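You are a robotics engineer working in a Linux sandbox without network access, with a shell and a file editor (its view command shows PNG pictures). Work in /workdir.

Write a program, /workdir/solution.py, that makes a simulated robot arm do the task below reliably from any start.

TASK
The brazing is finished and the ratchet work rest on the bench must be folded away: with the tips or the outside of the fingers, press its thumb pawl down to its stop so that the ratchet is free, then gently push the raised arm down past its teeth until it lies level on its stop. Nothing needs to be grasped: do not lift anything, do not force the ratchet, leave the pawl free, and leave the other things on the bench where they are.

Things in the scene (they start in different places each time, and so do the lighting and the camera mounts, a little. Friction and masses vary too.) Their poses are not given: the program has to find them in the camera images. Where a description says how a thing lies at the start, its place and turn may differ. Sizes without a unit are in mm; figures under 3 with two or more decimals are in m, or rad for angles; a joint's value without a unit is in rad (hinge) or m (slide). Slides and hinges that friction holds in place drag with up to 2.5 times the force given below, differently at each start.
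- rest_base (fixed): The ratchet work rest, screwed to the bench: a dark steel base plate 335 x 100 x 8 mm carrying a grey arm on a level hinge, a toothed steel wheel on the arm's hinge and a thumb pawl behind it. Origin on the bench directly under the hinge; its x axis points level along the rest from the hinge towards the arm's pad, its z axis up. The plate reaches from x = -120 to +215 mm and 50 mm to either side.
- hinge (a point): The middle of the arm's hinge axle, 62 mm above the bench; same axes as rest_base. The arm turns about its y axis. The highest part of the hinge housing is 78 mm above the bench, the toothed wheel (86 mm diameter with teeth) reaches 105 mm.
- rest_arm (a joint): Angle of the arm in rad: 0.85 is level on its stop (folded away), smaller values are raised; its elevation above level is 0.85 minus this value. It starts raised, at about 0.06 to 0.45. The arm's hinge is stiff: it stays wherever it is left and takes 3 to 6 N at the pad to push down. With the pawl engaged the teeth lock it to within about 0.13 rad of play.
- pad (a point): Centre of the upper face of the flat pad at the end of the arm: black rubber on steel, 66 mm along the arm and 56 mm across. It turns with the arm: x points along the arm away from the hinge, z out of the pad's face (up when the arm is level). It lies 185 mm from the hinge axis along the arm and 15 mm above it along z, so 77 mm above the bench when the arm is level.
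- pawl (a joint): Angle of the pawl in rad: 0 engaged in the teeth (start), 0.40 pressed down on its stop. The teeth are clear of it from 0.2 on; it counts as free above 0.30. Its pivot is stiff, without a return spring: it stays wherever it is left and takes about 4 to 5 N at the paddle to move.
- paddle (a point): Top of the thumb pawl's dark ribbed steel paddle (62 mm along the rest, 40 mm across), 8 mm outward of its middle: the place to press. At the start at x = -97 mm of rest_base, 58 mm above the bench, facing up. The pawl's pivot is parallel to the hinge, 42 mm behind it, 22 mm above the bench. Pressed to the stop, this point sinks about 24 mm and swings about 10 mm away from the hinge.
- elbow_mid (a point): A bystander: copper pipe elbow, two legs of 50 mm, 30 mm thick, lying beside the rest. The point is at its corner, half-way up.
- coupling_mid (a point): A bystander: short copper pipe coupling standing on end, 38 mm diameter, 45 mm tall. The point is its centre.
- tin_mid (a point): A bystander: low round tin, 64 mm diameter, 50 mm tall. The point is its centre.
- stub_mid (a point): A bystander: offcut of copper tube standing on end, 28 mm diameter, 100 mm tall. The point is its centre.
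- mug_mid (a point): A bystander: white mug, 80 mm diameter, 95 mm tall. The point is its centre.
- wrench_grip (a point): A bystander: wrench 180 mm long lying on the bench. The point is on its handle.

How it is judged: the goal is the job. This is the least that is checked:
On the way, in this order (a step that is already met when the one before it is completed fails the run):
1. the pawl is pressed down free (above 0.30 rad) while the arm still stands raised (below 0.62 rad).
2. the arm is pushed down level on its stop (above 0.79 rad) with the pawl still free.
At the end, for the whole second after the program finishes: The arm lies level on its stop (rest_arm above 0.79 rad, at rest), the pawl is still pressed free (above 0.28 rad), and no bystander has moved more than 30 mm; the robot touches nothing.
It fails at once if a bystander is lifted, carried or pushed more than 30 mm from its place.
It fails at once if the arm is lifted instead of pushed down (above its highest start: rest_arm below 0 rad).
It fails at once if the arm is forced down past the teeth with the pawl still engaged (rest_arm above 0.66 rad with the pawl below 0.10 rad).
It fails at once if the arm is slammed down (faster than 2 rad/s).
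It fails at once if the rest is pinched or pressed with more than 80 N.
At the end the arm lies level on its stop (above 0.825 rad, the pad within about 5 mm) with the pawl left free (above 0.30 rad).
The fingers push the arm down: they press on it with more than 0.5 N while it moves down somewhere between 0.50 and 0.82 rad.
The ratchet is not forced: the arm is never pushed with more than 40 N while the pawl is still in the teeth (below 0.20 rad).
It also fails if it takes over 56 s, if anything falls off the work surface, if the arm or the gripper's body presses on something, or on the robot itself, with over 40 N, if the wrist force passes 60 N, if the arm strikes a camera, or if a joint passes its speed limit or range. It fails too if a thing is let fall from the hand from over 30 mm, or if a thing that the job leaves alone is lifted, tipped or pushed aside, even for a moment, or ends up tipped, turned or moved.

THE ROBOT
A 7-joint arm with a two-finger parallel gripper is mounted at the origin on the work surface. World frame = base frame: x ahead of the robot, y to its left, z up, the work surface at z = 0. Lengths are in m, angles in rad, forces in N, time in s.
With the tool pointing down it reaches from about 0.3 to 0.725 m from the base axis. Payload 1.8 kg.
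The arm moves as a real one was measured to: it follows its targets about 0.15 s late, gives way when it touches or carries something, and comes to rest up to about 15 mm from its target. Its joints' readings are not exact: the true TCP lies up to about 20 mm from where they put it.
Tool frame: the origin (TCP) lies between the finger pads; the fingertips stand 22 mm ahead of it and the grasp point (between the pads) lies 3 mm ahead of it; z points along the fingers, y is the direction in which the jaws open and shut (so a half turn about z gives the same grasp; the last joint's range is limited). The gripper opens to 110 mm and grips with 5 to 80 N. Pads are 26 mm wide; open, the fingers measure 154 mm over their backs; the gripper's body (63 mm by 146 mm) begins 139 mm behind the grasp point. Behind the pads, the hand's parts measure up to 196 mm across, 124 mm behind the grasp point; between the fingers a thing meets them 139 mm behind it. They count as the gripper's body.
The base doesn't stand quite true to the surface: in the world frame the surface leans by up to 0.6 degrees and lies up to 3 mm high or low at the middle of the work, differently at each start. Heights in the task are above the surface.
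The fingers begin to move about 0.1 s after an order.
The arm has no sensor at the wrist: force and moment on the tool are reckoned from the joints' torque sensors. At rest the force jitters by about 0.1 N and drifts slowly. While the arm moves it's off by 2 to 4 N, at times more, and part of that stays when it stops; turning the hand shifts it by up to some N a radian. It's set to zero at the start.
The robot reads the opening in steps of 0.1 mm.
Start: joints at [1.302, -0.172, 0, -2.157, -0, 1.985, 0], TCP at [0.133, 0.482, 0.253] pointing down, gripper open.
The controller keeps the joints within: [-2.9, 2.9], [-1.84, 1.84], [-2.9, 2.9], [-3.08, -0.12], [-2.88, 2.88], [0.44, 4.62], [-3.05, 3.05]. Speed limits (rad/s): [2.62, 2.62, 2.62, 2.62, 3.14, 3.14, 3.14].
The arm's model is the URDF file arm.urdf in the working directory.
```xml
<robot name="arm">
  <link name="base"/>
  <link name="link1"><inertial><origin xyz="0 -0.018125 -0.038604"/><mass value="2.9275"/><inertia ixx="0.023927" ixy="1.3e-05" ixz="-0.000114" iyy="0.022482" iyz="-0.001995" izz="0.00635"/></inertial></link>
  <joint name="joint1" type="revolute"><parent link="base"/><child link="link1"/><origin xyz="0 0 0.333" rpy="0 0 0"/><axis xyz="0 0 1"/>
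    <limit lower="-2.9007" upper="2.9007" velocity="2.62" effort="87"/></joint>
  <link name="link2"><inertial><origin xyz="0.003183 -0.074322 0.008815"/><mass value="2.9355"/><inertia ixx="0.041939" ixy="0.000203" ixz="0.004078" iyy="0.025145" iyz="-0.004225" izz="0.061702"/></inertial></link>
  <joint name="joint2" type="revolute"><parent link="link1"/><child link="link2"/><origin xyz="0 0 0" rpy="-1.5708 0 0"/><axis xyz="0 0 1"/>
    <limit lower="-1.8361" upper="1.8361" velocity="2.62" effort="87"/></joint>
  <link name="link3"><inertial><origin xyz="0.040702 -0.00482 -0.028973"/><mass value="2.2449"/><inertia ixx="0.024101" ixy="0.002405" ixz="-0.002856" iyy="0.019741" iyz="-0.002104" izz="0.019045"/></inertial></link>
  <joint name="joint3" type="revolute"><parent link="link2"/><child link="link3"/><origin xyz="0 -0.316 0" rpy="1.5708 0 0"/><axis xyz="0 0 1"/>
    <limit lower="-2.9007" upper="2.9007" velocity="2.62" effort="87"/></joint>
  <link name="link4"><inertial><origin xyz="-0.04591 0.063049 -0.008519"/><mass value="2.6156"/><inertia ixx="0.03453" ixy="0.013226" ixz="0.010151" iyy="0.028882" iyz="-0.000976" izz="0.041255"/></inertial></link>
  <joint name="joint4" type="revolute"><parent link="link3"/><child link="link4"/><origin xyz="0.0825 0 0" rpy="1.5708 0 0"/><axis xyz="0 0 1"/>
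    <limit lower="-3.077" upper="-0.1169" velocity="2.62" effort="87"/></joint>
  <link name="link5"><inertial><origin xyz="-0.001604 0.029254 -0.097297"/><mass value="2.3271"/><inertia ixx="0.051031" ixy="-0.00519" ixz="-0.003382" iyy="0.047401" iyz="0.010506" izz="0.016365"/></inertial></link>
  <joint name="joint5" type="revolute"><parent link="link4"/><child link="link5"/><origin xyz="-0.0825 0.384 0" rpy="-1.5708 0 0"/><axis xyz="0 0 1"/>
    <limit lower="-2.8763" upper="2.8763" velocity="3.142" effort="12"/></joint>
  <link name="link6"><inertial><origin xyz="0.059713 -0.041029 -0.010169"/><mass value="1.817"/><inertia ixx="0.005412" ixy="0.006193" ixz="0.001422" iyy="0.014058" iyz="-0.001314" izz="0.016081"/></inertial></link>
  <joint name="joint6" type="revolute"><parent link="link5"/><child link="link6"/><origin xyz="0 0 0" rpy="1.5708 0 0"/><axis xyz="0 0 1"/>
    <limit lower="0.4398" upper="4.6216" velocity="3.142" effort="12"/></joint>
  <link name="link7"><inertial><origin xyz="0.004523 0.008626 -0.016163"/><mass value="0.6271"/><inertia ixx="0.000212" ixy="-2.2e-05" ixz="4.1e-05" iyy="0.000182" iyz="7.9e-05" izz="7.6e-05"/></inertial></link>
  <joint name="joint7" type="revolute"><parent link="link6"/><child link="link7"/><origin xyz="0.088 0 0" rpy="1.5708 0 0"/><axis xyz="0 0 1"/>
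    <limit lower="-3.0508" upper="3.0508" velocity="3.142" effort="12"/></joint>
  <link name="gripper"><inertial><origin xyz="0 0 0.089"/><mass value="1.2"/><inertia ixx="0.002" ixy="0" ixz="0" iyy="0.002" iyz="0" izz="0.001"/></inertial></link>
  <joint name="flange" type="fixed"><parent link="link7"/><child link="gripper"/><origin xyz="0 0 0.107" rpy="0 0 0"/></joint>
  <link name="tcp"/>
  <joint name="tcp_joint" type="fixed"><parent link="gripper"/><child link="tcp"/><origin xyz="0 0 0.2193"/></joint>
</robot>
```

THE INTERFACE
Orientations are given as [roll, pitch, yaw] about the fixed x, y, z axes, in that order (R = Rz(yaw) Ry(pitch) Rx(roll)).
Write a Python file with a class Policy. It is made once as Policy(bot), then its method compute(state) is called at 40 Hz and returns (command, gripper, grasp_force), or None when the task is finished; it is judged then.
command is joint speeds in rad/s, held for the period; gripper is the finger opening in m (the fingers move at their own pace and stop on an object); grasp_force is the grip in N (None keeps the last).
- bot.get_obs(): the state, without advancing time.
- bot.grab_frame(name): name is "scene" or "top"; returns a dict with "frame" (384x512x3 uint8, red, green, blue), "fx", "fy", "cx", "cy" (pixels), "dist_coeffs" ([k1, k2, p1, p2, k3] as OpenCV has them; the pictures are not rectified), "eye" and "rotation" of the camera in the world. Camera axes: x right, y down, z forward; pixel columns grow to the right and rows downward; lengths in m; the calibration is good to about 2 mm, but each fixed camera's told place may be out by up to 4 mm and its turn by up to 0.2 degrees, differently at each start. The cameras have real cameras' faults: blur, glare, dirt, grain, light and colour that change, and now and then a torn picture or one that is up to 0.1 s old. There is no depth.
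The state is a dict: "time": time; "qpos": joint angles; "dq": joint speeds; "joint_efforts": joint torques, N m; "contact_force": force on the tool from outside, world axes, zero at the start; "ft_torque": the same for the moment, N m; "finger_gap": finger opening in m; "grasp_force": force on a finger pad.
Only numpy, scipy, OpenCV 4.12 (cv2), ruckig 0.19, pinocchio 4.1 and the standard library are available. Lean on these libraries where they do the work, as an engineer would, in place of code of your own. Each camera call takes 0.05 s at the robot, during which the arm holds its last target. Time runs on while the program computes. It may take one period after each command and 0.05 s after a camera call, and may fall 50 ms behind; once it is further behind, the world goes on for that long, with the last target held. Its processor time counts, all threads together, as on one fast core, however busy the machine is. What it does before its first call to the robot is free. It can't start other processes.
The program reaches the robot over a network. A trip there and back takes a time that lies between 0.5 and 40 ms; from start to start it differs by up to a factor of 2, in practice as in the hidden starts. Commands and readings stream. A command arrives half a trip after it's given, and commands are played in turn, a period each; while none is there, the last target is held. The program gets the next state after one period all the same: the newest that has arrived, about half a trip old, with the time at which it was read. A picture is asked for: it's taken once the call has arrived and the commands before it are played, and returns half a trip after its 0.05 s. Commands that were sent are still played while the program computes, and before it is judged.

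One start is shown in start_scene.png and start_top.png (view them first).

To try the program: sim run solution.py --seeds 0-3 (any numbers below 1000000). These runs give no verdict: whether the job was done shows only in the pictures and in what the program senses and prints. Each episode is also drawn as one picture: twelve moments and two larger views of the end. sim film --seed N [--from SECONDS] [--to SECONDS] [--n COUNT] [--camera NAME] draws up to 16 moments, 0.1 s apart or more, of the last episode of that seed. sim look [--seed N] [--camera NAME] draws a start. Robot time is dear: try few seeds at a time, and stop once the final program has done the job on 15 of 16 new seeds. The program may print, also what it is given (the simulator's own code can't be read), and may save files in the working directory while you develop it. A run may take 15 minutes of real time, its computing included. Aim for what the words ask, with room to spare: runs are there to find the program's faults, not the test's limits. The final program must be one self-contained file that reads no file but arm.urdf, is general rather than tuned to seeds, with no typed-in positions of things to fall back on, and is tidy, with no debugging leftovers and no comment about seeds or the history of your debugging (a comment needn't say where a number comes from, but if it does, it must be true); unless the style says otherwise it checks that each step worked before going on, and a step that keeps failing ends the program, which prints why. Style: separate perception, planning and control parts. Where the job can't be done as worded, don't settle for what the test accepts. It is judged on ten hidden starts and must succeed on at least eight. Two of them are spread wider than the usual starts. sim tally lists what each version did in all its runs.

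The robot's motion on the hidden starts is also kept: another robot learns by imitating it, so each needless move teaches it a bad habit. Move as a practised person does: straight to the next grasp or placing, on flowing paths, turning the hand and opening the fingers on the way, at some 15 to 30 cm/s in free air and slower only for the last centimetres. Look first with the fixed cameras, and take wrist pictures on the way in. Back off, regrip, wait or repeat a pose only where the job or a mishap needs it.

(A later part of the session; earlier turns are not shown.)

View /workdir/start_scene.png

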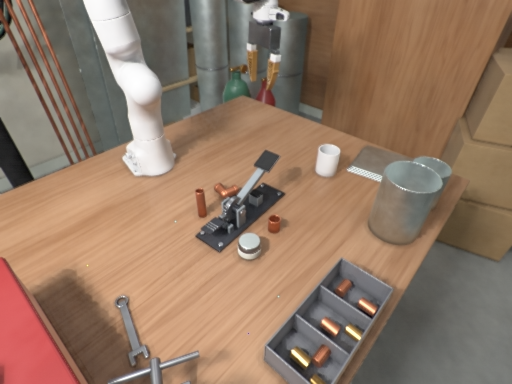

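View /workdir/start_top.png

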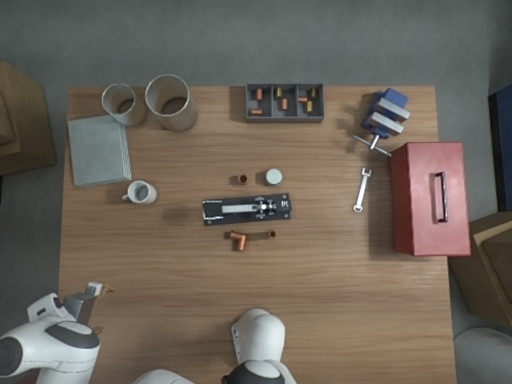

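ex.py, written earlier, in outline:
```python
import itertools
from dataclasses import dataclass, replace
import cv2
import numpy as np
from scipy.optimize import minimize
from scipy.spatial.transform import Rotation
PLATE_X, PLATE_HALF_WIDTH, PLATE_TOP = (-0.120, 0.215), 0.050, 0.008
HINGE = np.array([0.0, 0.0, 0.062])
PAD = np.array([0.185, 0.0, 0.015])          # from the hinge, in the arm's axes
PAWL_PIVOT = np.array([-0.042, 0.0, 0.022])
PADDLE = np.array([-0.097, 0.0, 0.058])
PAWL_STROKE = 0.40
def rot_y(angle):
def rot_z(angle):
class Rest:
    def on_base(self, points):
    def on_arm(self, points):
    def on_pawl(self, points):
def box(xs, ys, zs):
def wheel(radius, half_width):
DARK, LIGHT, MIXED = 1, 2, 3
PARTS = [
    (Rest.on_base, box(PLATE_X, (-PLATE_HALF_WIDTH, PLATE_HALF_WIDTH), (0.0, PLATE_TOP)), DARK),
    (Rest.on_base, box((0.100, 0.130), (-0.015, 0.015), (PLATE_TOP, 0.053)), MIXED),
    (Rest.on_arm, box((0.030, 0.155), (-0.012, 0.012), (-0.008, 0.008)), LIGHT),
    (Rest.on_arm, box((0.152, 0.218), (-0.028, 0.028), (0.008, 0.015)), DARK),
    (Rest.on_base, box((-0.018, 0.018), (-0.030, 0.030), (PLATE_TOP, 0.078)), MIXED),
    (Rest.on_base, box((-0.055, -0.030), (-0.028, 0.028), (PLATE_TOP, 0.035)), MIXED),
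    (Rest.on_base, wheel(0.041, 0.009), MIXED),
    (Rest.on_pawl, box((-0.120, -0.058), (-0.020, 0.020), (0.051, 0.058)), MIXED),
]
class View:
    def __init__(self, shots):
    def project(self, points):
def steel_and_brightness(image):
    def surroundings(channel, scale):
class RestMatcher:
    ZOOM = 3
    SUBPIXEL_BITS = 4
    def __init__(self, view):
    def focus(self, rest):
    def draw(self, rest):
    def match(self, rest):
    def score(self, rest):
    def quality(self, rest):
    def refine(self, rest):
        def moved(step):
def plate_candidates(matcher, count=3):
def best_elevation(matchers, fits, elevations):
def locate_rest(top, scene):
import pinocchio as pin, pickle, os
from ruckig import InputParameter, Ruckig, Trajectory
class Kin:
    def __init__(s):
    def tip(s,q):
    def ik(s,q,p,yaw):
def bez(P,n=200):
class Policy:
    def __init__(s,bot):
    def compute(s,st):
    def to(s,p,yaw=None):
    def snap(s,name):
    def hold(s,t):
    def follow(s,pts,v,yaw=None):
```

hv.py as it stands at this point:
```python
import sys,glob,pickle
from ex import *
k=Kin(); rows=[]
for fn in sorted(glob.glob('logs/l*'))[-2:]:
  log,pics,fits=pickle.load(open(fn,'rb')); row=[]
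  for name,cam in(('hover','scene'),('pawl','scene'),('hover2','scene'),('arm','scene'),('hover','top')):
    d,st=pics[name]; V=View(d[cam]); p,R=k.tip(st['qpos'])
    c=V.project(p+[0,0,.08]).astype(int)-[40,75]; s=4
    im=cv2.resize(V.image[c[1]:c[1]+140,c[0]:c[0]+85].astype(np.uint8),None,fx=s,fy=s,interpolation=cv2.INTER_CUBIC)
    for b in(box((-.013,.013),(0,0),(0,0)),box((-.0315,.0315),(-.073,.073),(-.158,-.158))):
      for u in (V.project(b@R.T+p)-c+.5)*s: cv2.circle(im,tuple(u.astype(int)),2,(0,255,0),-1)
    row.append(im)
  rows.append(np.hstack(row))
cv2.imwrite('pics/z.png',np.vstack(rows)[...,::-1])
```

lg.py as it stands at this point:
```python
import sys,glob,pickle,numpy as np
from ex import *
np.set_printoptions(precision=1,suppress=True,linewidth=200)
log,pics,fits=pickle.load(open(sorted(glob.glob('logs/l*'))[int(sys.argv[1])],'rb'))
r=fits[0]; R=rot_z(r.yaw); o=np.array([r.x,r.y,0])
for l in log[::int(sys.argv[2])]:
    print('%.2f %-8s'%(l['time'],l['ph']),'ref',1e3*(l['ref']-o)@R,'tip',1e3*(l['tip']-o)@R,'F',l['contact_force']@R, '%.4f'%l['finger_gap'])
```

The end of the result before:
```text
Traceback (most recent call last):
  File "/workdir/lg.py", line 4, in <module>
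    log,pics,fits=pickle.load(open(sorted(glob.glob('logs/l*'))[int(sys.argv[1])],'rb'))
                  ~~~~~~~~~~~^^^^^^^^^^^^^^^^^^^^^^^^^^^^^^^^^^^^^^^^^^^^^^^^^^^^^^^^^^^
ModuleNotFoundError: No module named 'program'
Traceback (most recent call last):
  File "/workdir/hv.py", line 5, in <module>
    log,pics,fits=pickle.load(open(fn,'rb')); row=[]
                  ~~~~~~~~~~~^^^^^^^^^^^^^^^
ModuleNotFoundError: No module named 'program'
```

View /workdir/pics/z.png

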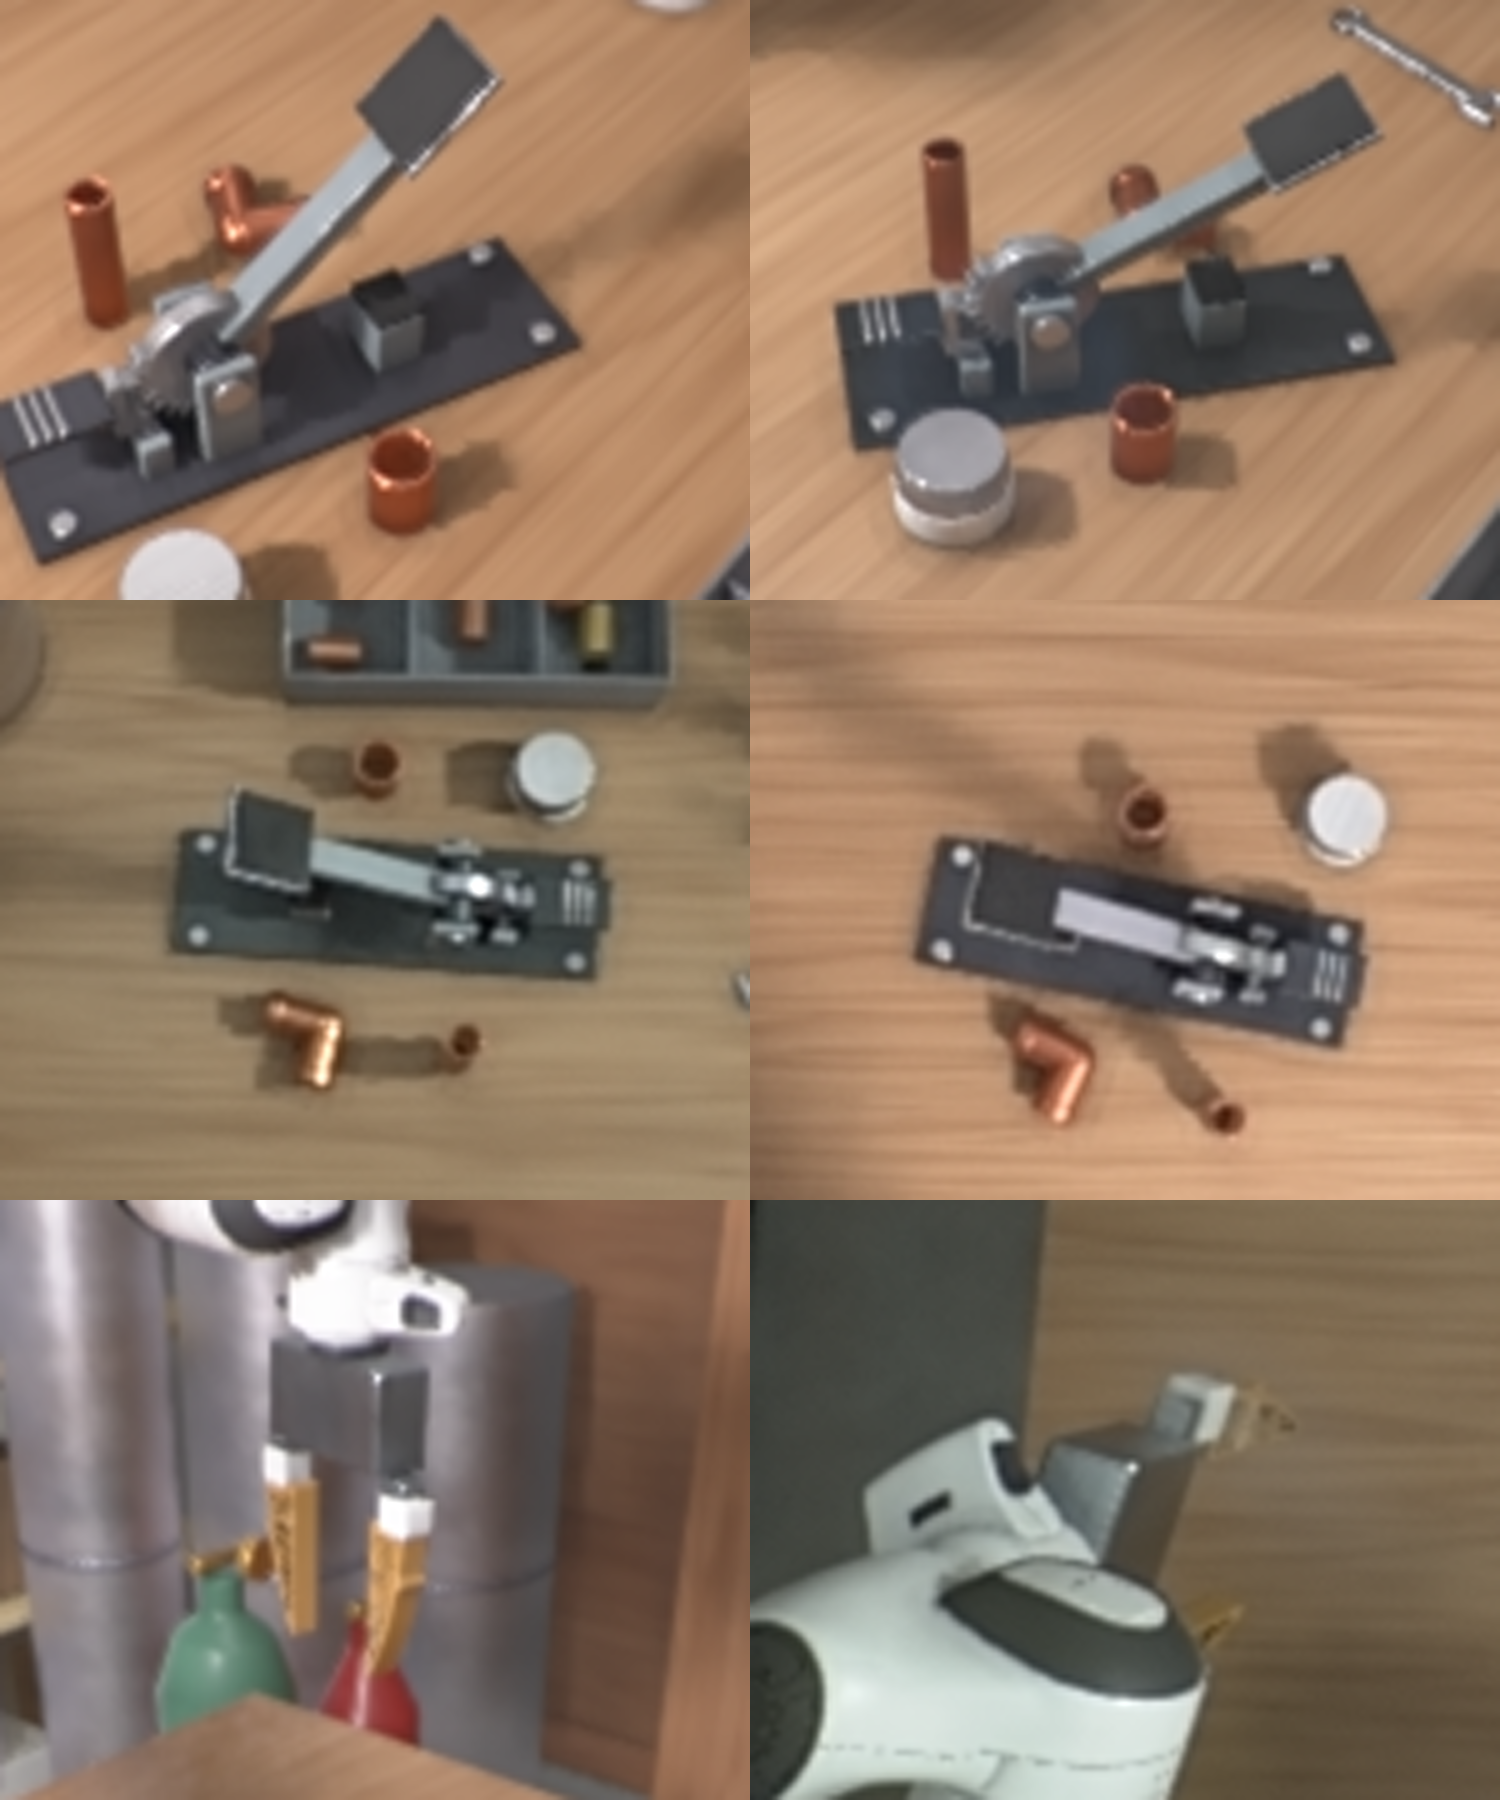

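```bash
cd /workdir; for f in lg.py hv.py; do sed -i 's/^from ex import \*/from ex import *\nimport ex; sys.modules["program"]=ex/' $f; done; python3 lg.py 0 4; python3 hv.py
```

View /workdir/pics/z.png

```text
0.00 go       ref [273.8 694.2 230.5] tip [273.8 694.2 230.5] F [0. 0. 0.] 0.1106
0.78 go       ref [273.4 693.4 230.8] tip [273.8 694.2 230.5] F [-0.   0.1  0. ] 0.1106
0.88 go       ref [271.2 689.5 232.3] tip [273.8 694.2 230.5] F [-0.1  0.   0.1] 0.0934
0.98 go       ref [266.5 680.7 235.5] tip [273.8 694.2 230.5] F [-0.1  0.2  0.1] 0.0548
1.08 go       ref [259.  666.9 240.5] tip [274.2 692.7 230.7] F [-0.1  1.1 -0.2] 0.0148
1.18 go       ref [248.8 648.  247. ] tip [274.4 686.2 232.2] F [ 1.   1.7 -0.6] 0.0036
1.28 go       ref [236.6 625.5 254.3] tip [270.2 672.2 236.2] F [ 0.8  1.6 -0.1] 0.0022
1.38 go       ref [223.7 601.8 261.6] tip [261.1 651.3 243.4] F [ 1.7  1.4 -1.2] 0.0021
1.48 go       ref [210.7 577.9 268.4] tip [248.7 626.5 252.6] F [ 1.   0.5 -0.8] 0.0019
1.58 go       ref [197.7 553.9 274.7] tip [234.4 601.1 261.9] F [ 1.   0.2 -0.1] 0.0019
1.68 go       ref [184.7 529.9 280.5] tip [219.7 576.6 269.8] F [ 1.   0.1 -0.6] 0.0019
1.78 go       ref [171.6 505.7 285.8] tip [205.6 552.7 276.2] F [ 0.9 -0.1 -0.7] 0.0019
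1.88 go       ref [158.4 481.4 290.6] tip [192.1 528.7 281.7] F [ 1.  -1.  -1.1] 0.0019
1.98 go       ref [145.2 457.1 294.9] tip [178.9 504.2 286.7] F [ 1.8 -1.6 -0.9] 0.0019
2.08 go       ref [132.  432.7 298.6] tip [165.6 479.5 291.4] F [ 0.6 -1.3 -1.1] 0.0019
2.18 go       ref [118.8 408.2 301.6] tip [152.2 454.7 295.6] F [ 1.1 -1.9 -0.9] 0.0019
2.28 go       ref [105.5 383.7 304.1] tip [138.7 429.9 299.3] F [ 1.3 -1.5 -0. ] 0.0019
2.38 go       ref [ 92.1 359.2 305.9] tip [125.  405.1 301.7] F [ 0.2 -2.7 -1.2] 0.0019
2.48 go       ref [ 78.8 334.6 307. ] tip [110.6 380.7 302.6] F [ 0.2 -4.1 -0.8] 0.0019
2.58 go       ref [ 65.5 310.  307.3] tip [ 94.9 357.4 303. ] F [ 0.7 -5.1 -0.4] 0.0019
2.68 go       ref [ 52.1 285.3 306.8] tip [ 78.9 334.5 304.6] F [-0.4 -4.9 -0.8] 0.0019
2.78 go       ref [ 38.8 260.8 305.4] tip [ 63.2 311.6 306.3] F [-0.4 -5.3 -0.8] 0.0019
2.88 go       ref [ 25.5 236.2 303. ] tip [ 47.6 288.9 306.7] F [-1.1 -6.3  0. ] 0.0019
2.98 go       ref [ 12.3 211.8 299.5] tip [ 32.4 265.6 305.3] F [-0.9 -6.2  0. ] 0.0019
3.08 go       ref [ -0.9 187.6 294.7] tip [ 18.2 240.8 302.5] F [-0.6 -7.9 -0.4] 0.0019
3.18 go       ref [-13.9 163.6 288.5] tip [  3.9 215.7 298.5] F [-2.7 -7.8 -0.3] 0.0019
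3.28 go       ref [-26.7 139.9 280.7] tip [-10.6 191.  293.6] F [-2.7 -7.6  0.6] 0.0019
3.38 go       ref [-39.2 116.8 271. ] tip [-24.2 167.3 287.5] F [-3.5 -8.1  0.2] 0.0019
3.48 go       ref [-51.3  94.5 259.2] tip [-37.  144.4 279.9] F [-3.3 -6.9  0.6] 0.0019
3.58 go       ref [-62.8  73.4 244.8] tip [-49.4 122.1 270.3] F [-4.  -7.9  0. ] 0.0019
3.68 go       ref [-73.3  54.1 227.6] tip [-61.5 100.4 258.3] F [-4.5 -8.5  0. ] 0.0019
3.78 go       ref [-82.5  37.1 207.3] tip [-72.9  79.7 243.8] F [-5.5 -9.2  0.4] 0.0019
3.88 go       ref [-89.8  23.5 184.1] tip [-83.2  60.8 226.3] F [-6.  -9.7  0.4] 0.0019
3.98 go       ref [-94.8  14.3 159.9] tip [-92.2  44.3 205.6] F [-5.9 -8.7  0.9] 0.0019
4.08 go       ref [-97.4   9.6 138.7] tip [-99.2  30.9 181.8] F [-6.1 -9.6  0.3] 0.0019
4.18 go       ref [-98.3   7.8 122.9] tip [-103.9   21.7  156.6] F [-6.5 -9.6 -0.9] 0.0019
4.28 go       ref [-98.6   7.3 113. ] tip [-105.6   16.   134. ] F [ -6.6 -10.2  -1.8] 0.0019
4.38 go       ref [-98.6   7.3 108.8] tip [-105.2   12.7  117.7] F [-7.3 -9.  -2.8] 0.0019
4.48 go       ref [-98.6   7.3 108. ] tip [-104.1   10.9  108.5] F [-6.5 -9.3 -1.9] 0.0019
4.58 hover    ref [-98.6   7.3 108. ] tip [-103.5   10.2  105.8] F [-6.8 -9.5 -1.2] 0.0019
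4.68 hover    ref [-98.6   7.3 108. ] tip [-103.3    9.6  106. ] F [-7.1 -9.1 -0.5] 0.0019
4.78 hover    ref [-98.6   7.3 108. ] tip [-103.4    9.5  106. ] F [-7.1 -9.  -0.6] 0.0019
4.88 hover    ref [-98.6   7.3 108. ] tip [-103.4    9.4  106. ] F [-7.1 -9.  -0.6] 0.0019
4.98 hover    ref [-98.6   7.3 108. ] tip [-103.3    9.4  106. ] F [-7.  -9.  -0.7] 0.0019
5.08 hover    ref [-98.6   7.3 108. ] tip [-103.2    9.5  106. ] F [-7.1 -9.  -0.7] 0.0019
5.18 hover    ref [-98.6   7.3 108. ] tip [-103.2    9.5  106. ] F [-7.1 -9.  -0.7] 0.0019
5.28 hover    ref [-98.6   7.3 108. ] tip [-103.2    9.5  106. ] F [-7.1 -9.  -0.6] 0.0019
5.38 hover    ref [-98.6   7.3 108. ] tip [-103.2    9.5  106. ] F [-7.1 -9.1 -0.6] 0.0019
5.48 hover    ref [-98.6   7.3 108. ] tip [-103.2    9.5  106. ] F [-7.1 -9.  -0.6] 0.0019
6.03 pawl     ref [-98.6   7.3 106.5] tip [-103.1    9.5  106. ] F [-7.1 -9.  -0.6] 0.0019
6.12 pawl     ref [-98.6   7.3 103.5] tip [-103.1    9.5  106. ] F [-7.1 -9.  -0.6] 0.0019
6.22 pawl     ref [-98.6   7.3 100.5] tip [-103.2    9.5  105.9] F [-7.2 -9.1 -0.5] 0.0019
6.33 pawl     ref [-98.6   7.3  97.5] tip [-103.2    9.9  105. ] F [-7.  -9.1 -0.2] 0.0019
6.42 pawl     ref [-98.6   7.3  94.5] tip [-103.4   10.6  102.6] F [-7.  -9.1 -0.2] 0.0019
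6.53 pawl     ref [-98.6   7.3  91.5] tip [-103.4   11.1   99.3] F [-7.  -9.2 -0.3] 0.0019
6.62 pawl     ref [-98.6   7.3  88.5] tip [-103.4   11.1   95.8] F [-6.8 -8.9 -0. ] 0.0019
6.72 pawl     ref [-98.6   7.3  85.5] tip [-103.4   10.9   92.6] F [-6.2 -9.1 -0.3] 0.0019
6.83 pawl     ref [-98.6   7.3  82.5] tip [-103.4   10.8   89.6] F [-6.4 -8.7 -0.4] 0.0019
6.92 pawl     ref [-98.6   7.3  79.5] tip [-103.4   10.8   86.7] F [-6.1 -8.3 -0.2] 0.0019
7.03 pawl     ref [-98.6   7.3  76.5] tip [-103.4   10.8   83.8] F [-6.6 -8.5 -0.6] 0.0019
7.12 pawl     ref [-98.6   7.3  73.5] tip [-103.4   10.8   80.8] F [-6.4 -8.1 -0. ] 0.0019
7.22 pawl     ref [-98.6   7.3  70.5] tip [-103.5   10.8   77.8] F [-6.  -8.5 -0.3] 0.0019
7.33 pawl     ref [-98.6   7.3  67.5] tip [-103.4   10.8   74.8] F [-6.3 -9.  -0.6] 0.0019
7.42 pawl     ref [-98.6   7.3  64.5] tip [-103.5   10.8   71.8] F [-6.5 -9.  -0.8] 0.0019
7.53 pawl     ref [-98.6   7.3  61.5] tip [-103.4   10.7   68.8] F [-6.1 -9.2  1.6] 0.0019
7.62 pawl     ref [-98.6   7.3  58.5] tip [-103.4   10.5   68.3] F [-6.2 -7.6  6.2] 0.0019
7.72 pawl     ref [-99.6   7.3  55.5] tip [-103.5   10.7   68.2] F [-6.2 -8.   7. ] 0.0019
7.83 pawl     ref [-100.8    7.3   52.5] tip [-103.5   10.7   67.8] F [-6.3 -8.1  8.3] 0.0019
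7.92 pawl     ref [-102.     7.3   49.5] tip [-104.4   10.7   66.5] F [-6.  -8.4  8.3] 0.0019
8.03 pawl     ref [-103.2    7.3   46.5] tip [-105.9   10.8   63.8] F [-6.7 -8.5  8.1] 0.0019
8.12 pawl     ref [-104.4    7.4   43.5] tip [-107.8   10.8   60. ] F [-7.  -8.7  7.5] 0.0019
8.22 pawl     ref [-105.6    7.4   40.5] tip [-109.6   10.7   55.8] F [-7.8 -8.5  7.4] 0.0019
8.32 pawl     ref [-106.8    7.4   37.5] tip [-111.    10.7   52. ] F [-8.6 -8.6  7.6] 0.0019
8.43 pawl     ref [-108.     7.4   34.5] tip [-112.1   10.7   48.7] F [-8.4 -8.3  7.3] 0.0019
8.53 pawl     ref [-109.2    7.4   31.5] tip [-112.9   10.7   45.6] F [-7.9 -8.5  6.8] 0.0019
8.62 pawl     ref [-110.4    7.4   28.5] tip [-113.3   10.5   43.9] F [-7.4 -6.  14. ] 0.0019
8.72 pawl     ref [-110.6    7.4   25.5] tip [-113.5   10.5   43.9] F [-6.5 -6.7 13.8] 0.0019
8.82 pawl     ref [-110.6    7.4   22.5] tip [-113.8   10.5   43.6] F [-6.3 -6.5 15.7] 0.0019
8.93 pawl     ref [-110.6    7.4   19.5] tip [-114.    10.4   43.2] F [-6.4 -5.9 18.9] 0.0019
9.03 pawlhold ref [-110.6    7.4   17.2] tip [-114.    10.4   42.9] F [-6.8 -5.5 21.3] 0.0019
9.12 pawlhold ref [-110.6    7.4   17.2] tip [-114.    10.4   42.7] F [-6.9 -4.9 24.2] 0.0019
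9.22 pawlhold ref [-110.6    7.4   17.2] tip [-114.    10.4   42.6] F [-7.1 -4.7 24.8] 0.0019
9.32 pawlhold ref [-110.6    7.4   17.2] tip [-114.    10.4   42.6] F [-6.9 -4.6 24.8] 0.0019
9.43 over     ref [-110.6    7.4   17.3] tip [-114.    10.4   42.6] F [-7.  -4.7 24.8] 0.0019
9.97 over     ref [-110.6    7.4   18.2] tip [-114.    10.4   42.6] F [-7.1 -4.7 24.7] 0.0019
10.07 over     ref [-110.6    7.4   22.9] tip [-114.    10.4   42.6] F [-7.1 -4.7 24.9] 0.0019
10.17 over     ref [-110.     7.4   33.4] tip [-114.    10.4   42.7] F [-7.1 -4.6 24.3] 0.0019
10.27 over     ref [-108.     7.4   49.8] tip [-113.9   10.1   43.3] F [-7.5 -4.6 17. ] 0.0019
10.37 over     ref [-103.2    7.3   71.1] tip [-113.9    9.6   44.3] F [-9.  -6.   6.2] 0.0019
10.47 over     ref [-95.    7.2  94.3] tip [-112.7    7.2   48. ] F [-7.2 -8.5 -2.6] 0.0019
10.57 over     ref [-83.8   7.  116.6] tip [-106.3    0.1   61.4] F [-7.6 -9.3 -2.5] 0.0019
10.67 over     ref [-69.8   6.8 137.3] tip [-96.7  -4.1  85.8] F [ -7.5 -10.9  -0.7] 0.0019
10.77 over     ref [-53.5   6.6 156.2] tip [-84.4  -4.5 114.3] F [-7.7 -9.   0.5] 0.0019
10.87 over     ref [-34.9   6.3 173. ] tip [-69.3  -2.3 139.7] F [-7.5 -8.6  1.2] 0.0019
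10.97 over     ref [-14.6   6.  187.5] tip [-51.9   0.2 159.4] F [-6.7 -9.4 -0.4] 0.0019
11.07 over     ref [  7.4   5.6 199.3] tip [-32.9   1.5 174.9] F [-7.3 -9.5 -1.1] 0.0019
11.17 over     ref [ 30.7   5.3 208.2] tip [-12.7   3.2 189.3] F [-8.  -8.6 -1.4] 0.0019
11.27 over     ref [ 55.1   4.9 213.6] tip [  9.1   4.7 202.4] F [-8.2 -8.1 -0.1] 0.0019
11.37 over     ref [ 79.    4.5 214.5] tip [ 32.6   5.7 212.2] F [-8.  -8.3  0.3] 0.0019
11.47 over     ref [ 98.9   4.2 211.2] tip [ 57.2   6.2 217.2] F [-7.3 -8.9 -0.3] 0.0019
11.57 over     ref [112.2   4.  206.1] tip [ 81.5   6.3 217. ] F [-5.9 -9.   0.2] 0.0019
11.67 over     ref [119.5   3.9 202. ] tip [102.4   6.2 211.9] F [-5.8 -9.1  0.5] 0.0019
11.77 over     ref [122.    3.9 200.3] tip [116.8   5.4 204.3] F [-5.7 -9.4 -0.3] 0.0019
11.87 over     ref [122.3   3.9 200.1] tip [123.6   3.6 197.9] F [-5.6 -9.5 -1.5] 0.0019
11.97 hover2   ref [122.3   3.9 200.1] tip [124.3   1.4 195.5] F [ -5.6 -10.3  -1.3] 0.0019
12.07 hover2   ref [122.3   3.9 200.1] tip [122.8   0.  196.6] F [ -6.5 -10.2  -1. ] 0.0019
12.17 hover2   ref [122.3   3.9 200.1] tip [122.1  -0.7 198.2] F [ -6.3 -10.1  -0.9] 0.0019
12.27 hover2   ref [122.3   3.9 200.1] tip [122.2  -0.5 198.6] F [-6.2 -9.8 -1.1] 0.0019
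12.37 hover2   ref [122.3   3.9 200.1] tip [122.5  -0.2 198.6] F [-6.  -9.8 -0.9] 0.0019
12.47 arm      ref [123.3   3.9 199.2] tip [122.5  -0.1 198.5] F [-6.  -9.7 -0.9] 0.0019
13.01 arm      ref [127.4   3.8 195.4] tip [122.2  -0.3 198.5] F [ -6.  -10.   -0.8] 0.0019
13.11 arm      ref [131.3   3.7 191.5] tip [122.8   0.2 198.2] F [ -6.3 -10.1  -0.3] 0.0019
13.21 arm      ref [135.1   3.7 187.4] tip [125.1   2.1 195.7] F [ -6.7 -10.2   0.1] 0.0019
13.31 arm      ref [138.8   3.6 183.3] tip [128.5   4.8 191.2] F [-7.4 -9.6 -0.5] 0.0019
13.41 arm      ref [142.4   3.6 179. ] tip [132.    6.8 186.3] F [-7.1 -8.5 -0.2] 0.0019
13.51 arm      ref [145.9   3.5 174.6] tip [135.1   7.8 181.8] F [-6.9 -8.1  0. ] 0.0019
13.61 arm      ref [149.2   3.5 170.1] tip [137.7   8.5 177.8] F [-7.  -8.8 -0. ] 0.0019
13.71 arm      ref [152.4   3.4 165.6] tip [139.9   8.5 174.9] F [-9.7 -8.5  2.9] 0.0019
13.81 arm      ref [155.4   3.4 160.9] tip [141.3   8.8 172.7] F [-9.4 -9.9  3.3] 0.0019
13.91 arm      ref [158.3   3.3 156.1] tip [143.4   8.8 169.7] F [-9.3 -9.5  3.9] 0.0019
14.01 arm      ref [161.    3.3 151.3] tip [146.3   8.7 165. ] F [-9.  -9.4  3.6] 0.0019
14.11 arm      ref [163.6   3.2 146.4] tip [149.6   8.6 159.6] F [-8.9 -9.2  3.5] 0.0019
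14.21 arm      ref [166.1   3.2 141.4] tip [152.5   8.5 154.2] F [-8.8 -9.5  3.4] 0.0019
14.31 arm      ref [168.4   3.2 136.3] tip [155.1   8.4 149.1] F [-9.  -9.2  3.4] 0.0019
14.41 arm      ref [170.6   3.1 131.2] tip [157.4   8.4 144.3] F [-9.4 -9.9  3.4] 0.0019
14.51 arm      ref [172.6   3.1 126. ] tip [159.5   8.3 139.4] F [-9.5 -9.9  3.7] 0.0019
14.61 arm      ref [174.4   3.1 120.7] tip [161.5   8.3 134.3] F [ -9.9 -10.1   3.1] 0.0019
14.71 arm      ref [176.1   3.1 115.4] tip [163.4   8.2 129.1] F [-9.6 -9.7  2.6] 0.0019
14.81 arm      ref [177.6   3.  110.1] tip [165.1   8.2 123.8] F [ -9.3 -10.    3.1] 0.0019
14.91 arm      ref [179.    3.  104.7] tip [166.7   8.1 118.6] F [ -9.9 -10.3   2.7] 0.0019
15.01 arm      ref [180.2   3.   99.2] tip [168.    8.1 113.3] F [-9.6 -9.8  2.9] 0.0019
15.11 arm      ref [181.1   3.   94.4] tip [169.3   8.  108. ] F [-10.   -9.6   3.5] 0.0019
15.21 arm      ref [181.5   3.   91.7] tip [170.3   7.9 102.7] F [-10.5  -9.5   3.8] 0.0019
15.31 arm      ref [182.   3.  89.] tip [171.2   7.9  97.7] F [-10.4  -9.8   3.2] 0.0019
15.41 arm      ref [182.3   3.   86.2] tip [171.7   7.8  94.3] F [-10.6  -9.5   2.9] 0.0019
15.51 arm      ref [182.7   3.   83.4] tip [172.    7.8  92.2] F [-10.7  -9.2   3. ] 0.0019
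15.61 arm      ref [183.    3.   80.7] tip [172.3   7.8  90.2] F [-11.1  -9.4   4.9] 0.0019
15.71 arm      ref [183.2   2.9  77.9] tip [172.2   7.8  89.8] F [-11.3  -8.8   8.2] 0.0019
15.81 arm      ref [183.5   2.9  75.1] tip [172.2   7.8  89.7] F [-11.6  -8.8   8.9] 0.0019
15.91 arm      ref [183.6   2.9  72.3] tip [172.2   7.9  89.5] F [-11.5  -8.6  11.1] 0.0019
16.01 arm      ref [183.8   2.9  69.6] tip [172.2   7.9  89.2] F [-11.8  -8.3  13.5] 0.0019
16.11 arm      ref [183.9   2.9  66.8] tip [172.2   7.9  89. ] F [-12.1  -8.   15.6] 0.0019
16.21 arm      ref [183.9   2.9  64. ] tip [172.2   7.9  88.8] F [-12.4  -7.7  17.9] 0.0019
16.31 arm      ref [183.9   2.9  61.2] tip [172.2   8.   88.6] F [-12.7  -7.4  20.3] 0.0019
16.41 armhold  ref [183.9   2.9  59.8] tip [172.1   8.   88.4] F [-12.9  -7.   22.6] 0.0019
16.51 armhold  ref [183.9   2.9  59.8] tip [172.1   8.   88.2] F [-12.9  -6.8  24.5] 0.0019
16.61 armhold  ref [183.9   2.9  59.8] tip [172.1   8.   88.2] F [-12.9  -6.8  24.3] 0.0019
16.71 armhold  ref [183.9   2.9  59.8] tip [172.1   8.   88.2] F [-12.9  -6.8  24.5] 0.0019
17.25 up       ref [183.9   2.9  59.9] tip [172.1   8.   88.2] F [-13.   -6.6  24.5] 0.0019
17.35 up       ref [183.9   2.9  61.5] tip [172.1   8.   88.2] F [-13.   -6.8  24.4] 0.0019
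17.45 up       ref [183.9   2.9  67.6] tip [172.1   8.   88.2] F [-13.   -6.8  24.5] 0.0019
17.55 up       ref [183.9   2.9  79.6] tip [172.2   7.9  88.3] F [-13.1  -6.5  23.6] 0.0019
17.65 up       ref [183.9   2.9  96.5] tip [172.4   7.6  89. ] F [-13.5  -6.   15.7] 0.0019
17.75 up       ref [183.9   2.9 115.5] tip [172.7   7.3  90.2] F [-12.4  -5.9   4.1] 0.0019
17.85 up       ref [183.9   2.9 133.6] tip [176.5   4.5  94.8] F [-7.  -8.1 -3.2] 0.0019
17.95 up       ref [183.9   2.9 147.9] tip [184.5  -2.3 108.4] F [-5.6 -9.7 -1.6] 0.0019
18.05 up       ref [183.9   2.9 156.4] tip [187.8  -5.6 128.4] F [ -5.4 -10.2   0.3] 0.0019
18.15 up       ref [183.9   2.9 159.4] tip [187.4  -5.4 147.4] F [-6.  -9.9  0.7] 0.0019
18.25 up       ref [183.9   2.9 159.8] tip [186.3  -3.9 158.7] F [-7.3 -9.   0.7] 0.0019
18.35 up       ref [183.9   2.9 159.8] tip [185.6  -2.9 161. ] F [-7.1 -9.9 -0.9] 0.0019
18.45 up       ref [183.9   2.9 159.8] tip [185.1  -2.2 160. ] F [-7.3 -9.8 -0.6] 0.0019
18.55 up       ref [183.9   2.9 159.8] tip [185.   -2.1 159.5] F [ -7.1 -10.   -0.4] 0.0019
18.65 up       ref [183.9   2.9 159.8] tip [185.   -2.1 159.5] F [-7.1 -9.9 -0.4] 0.0019
```

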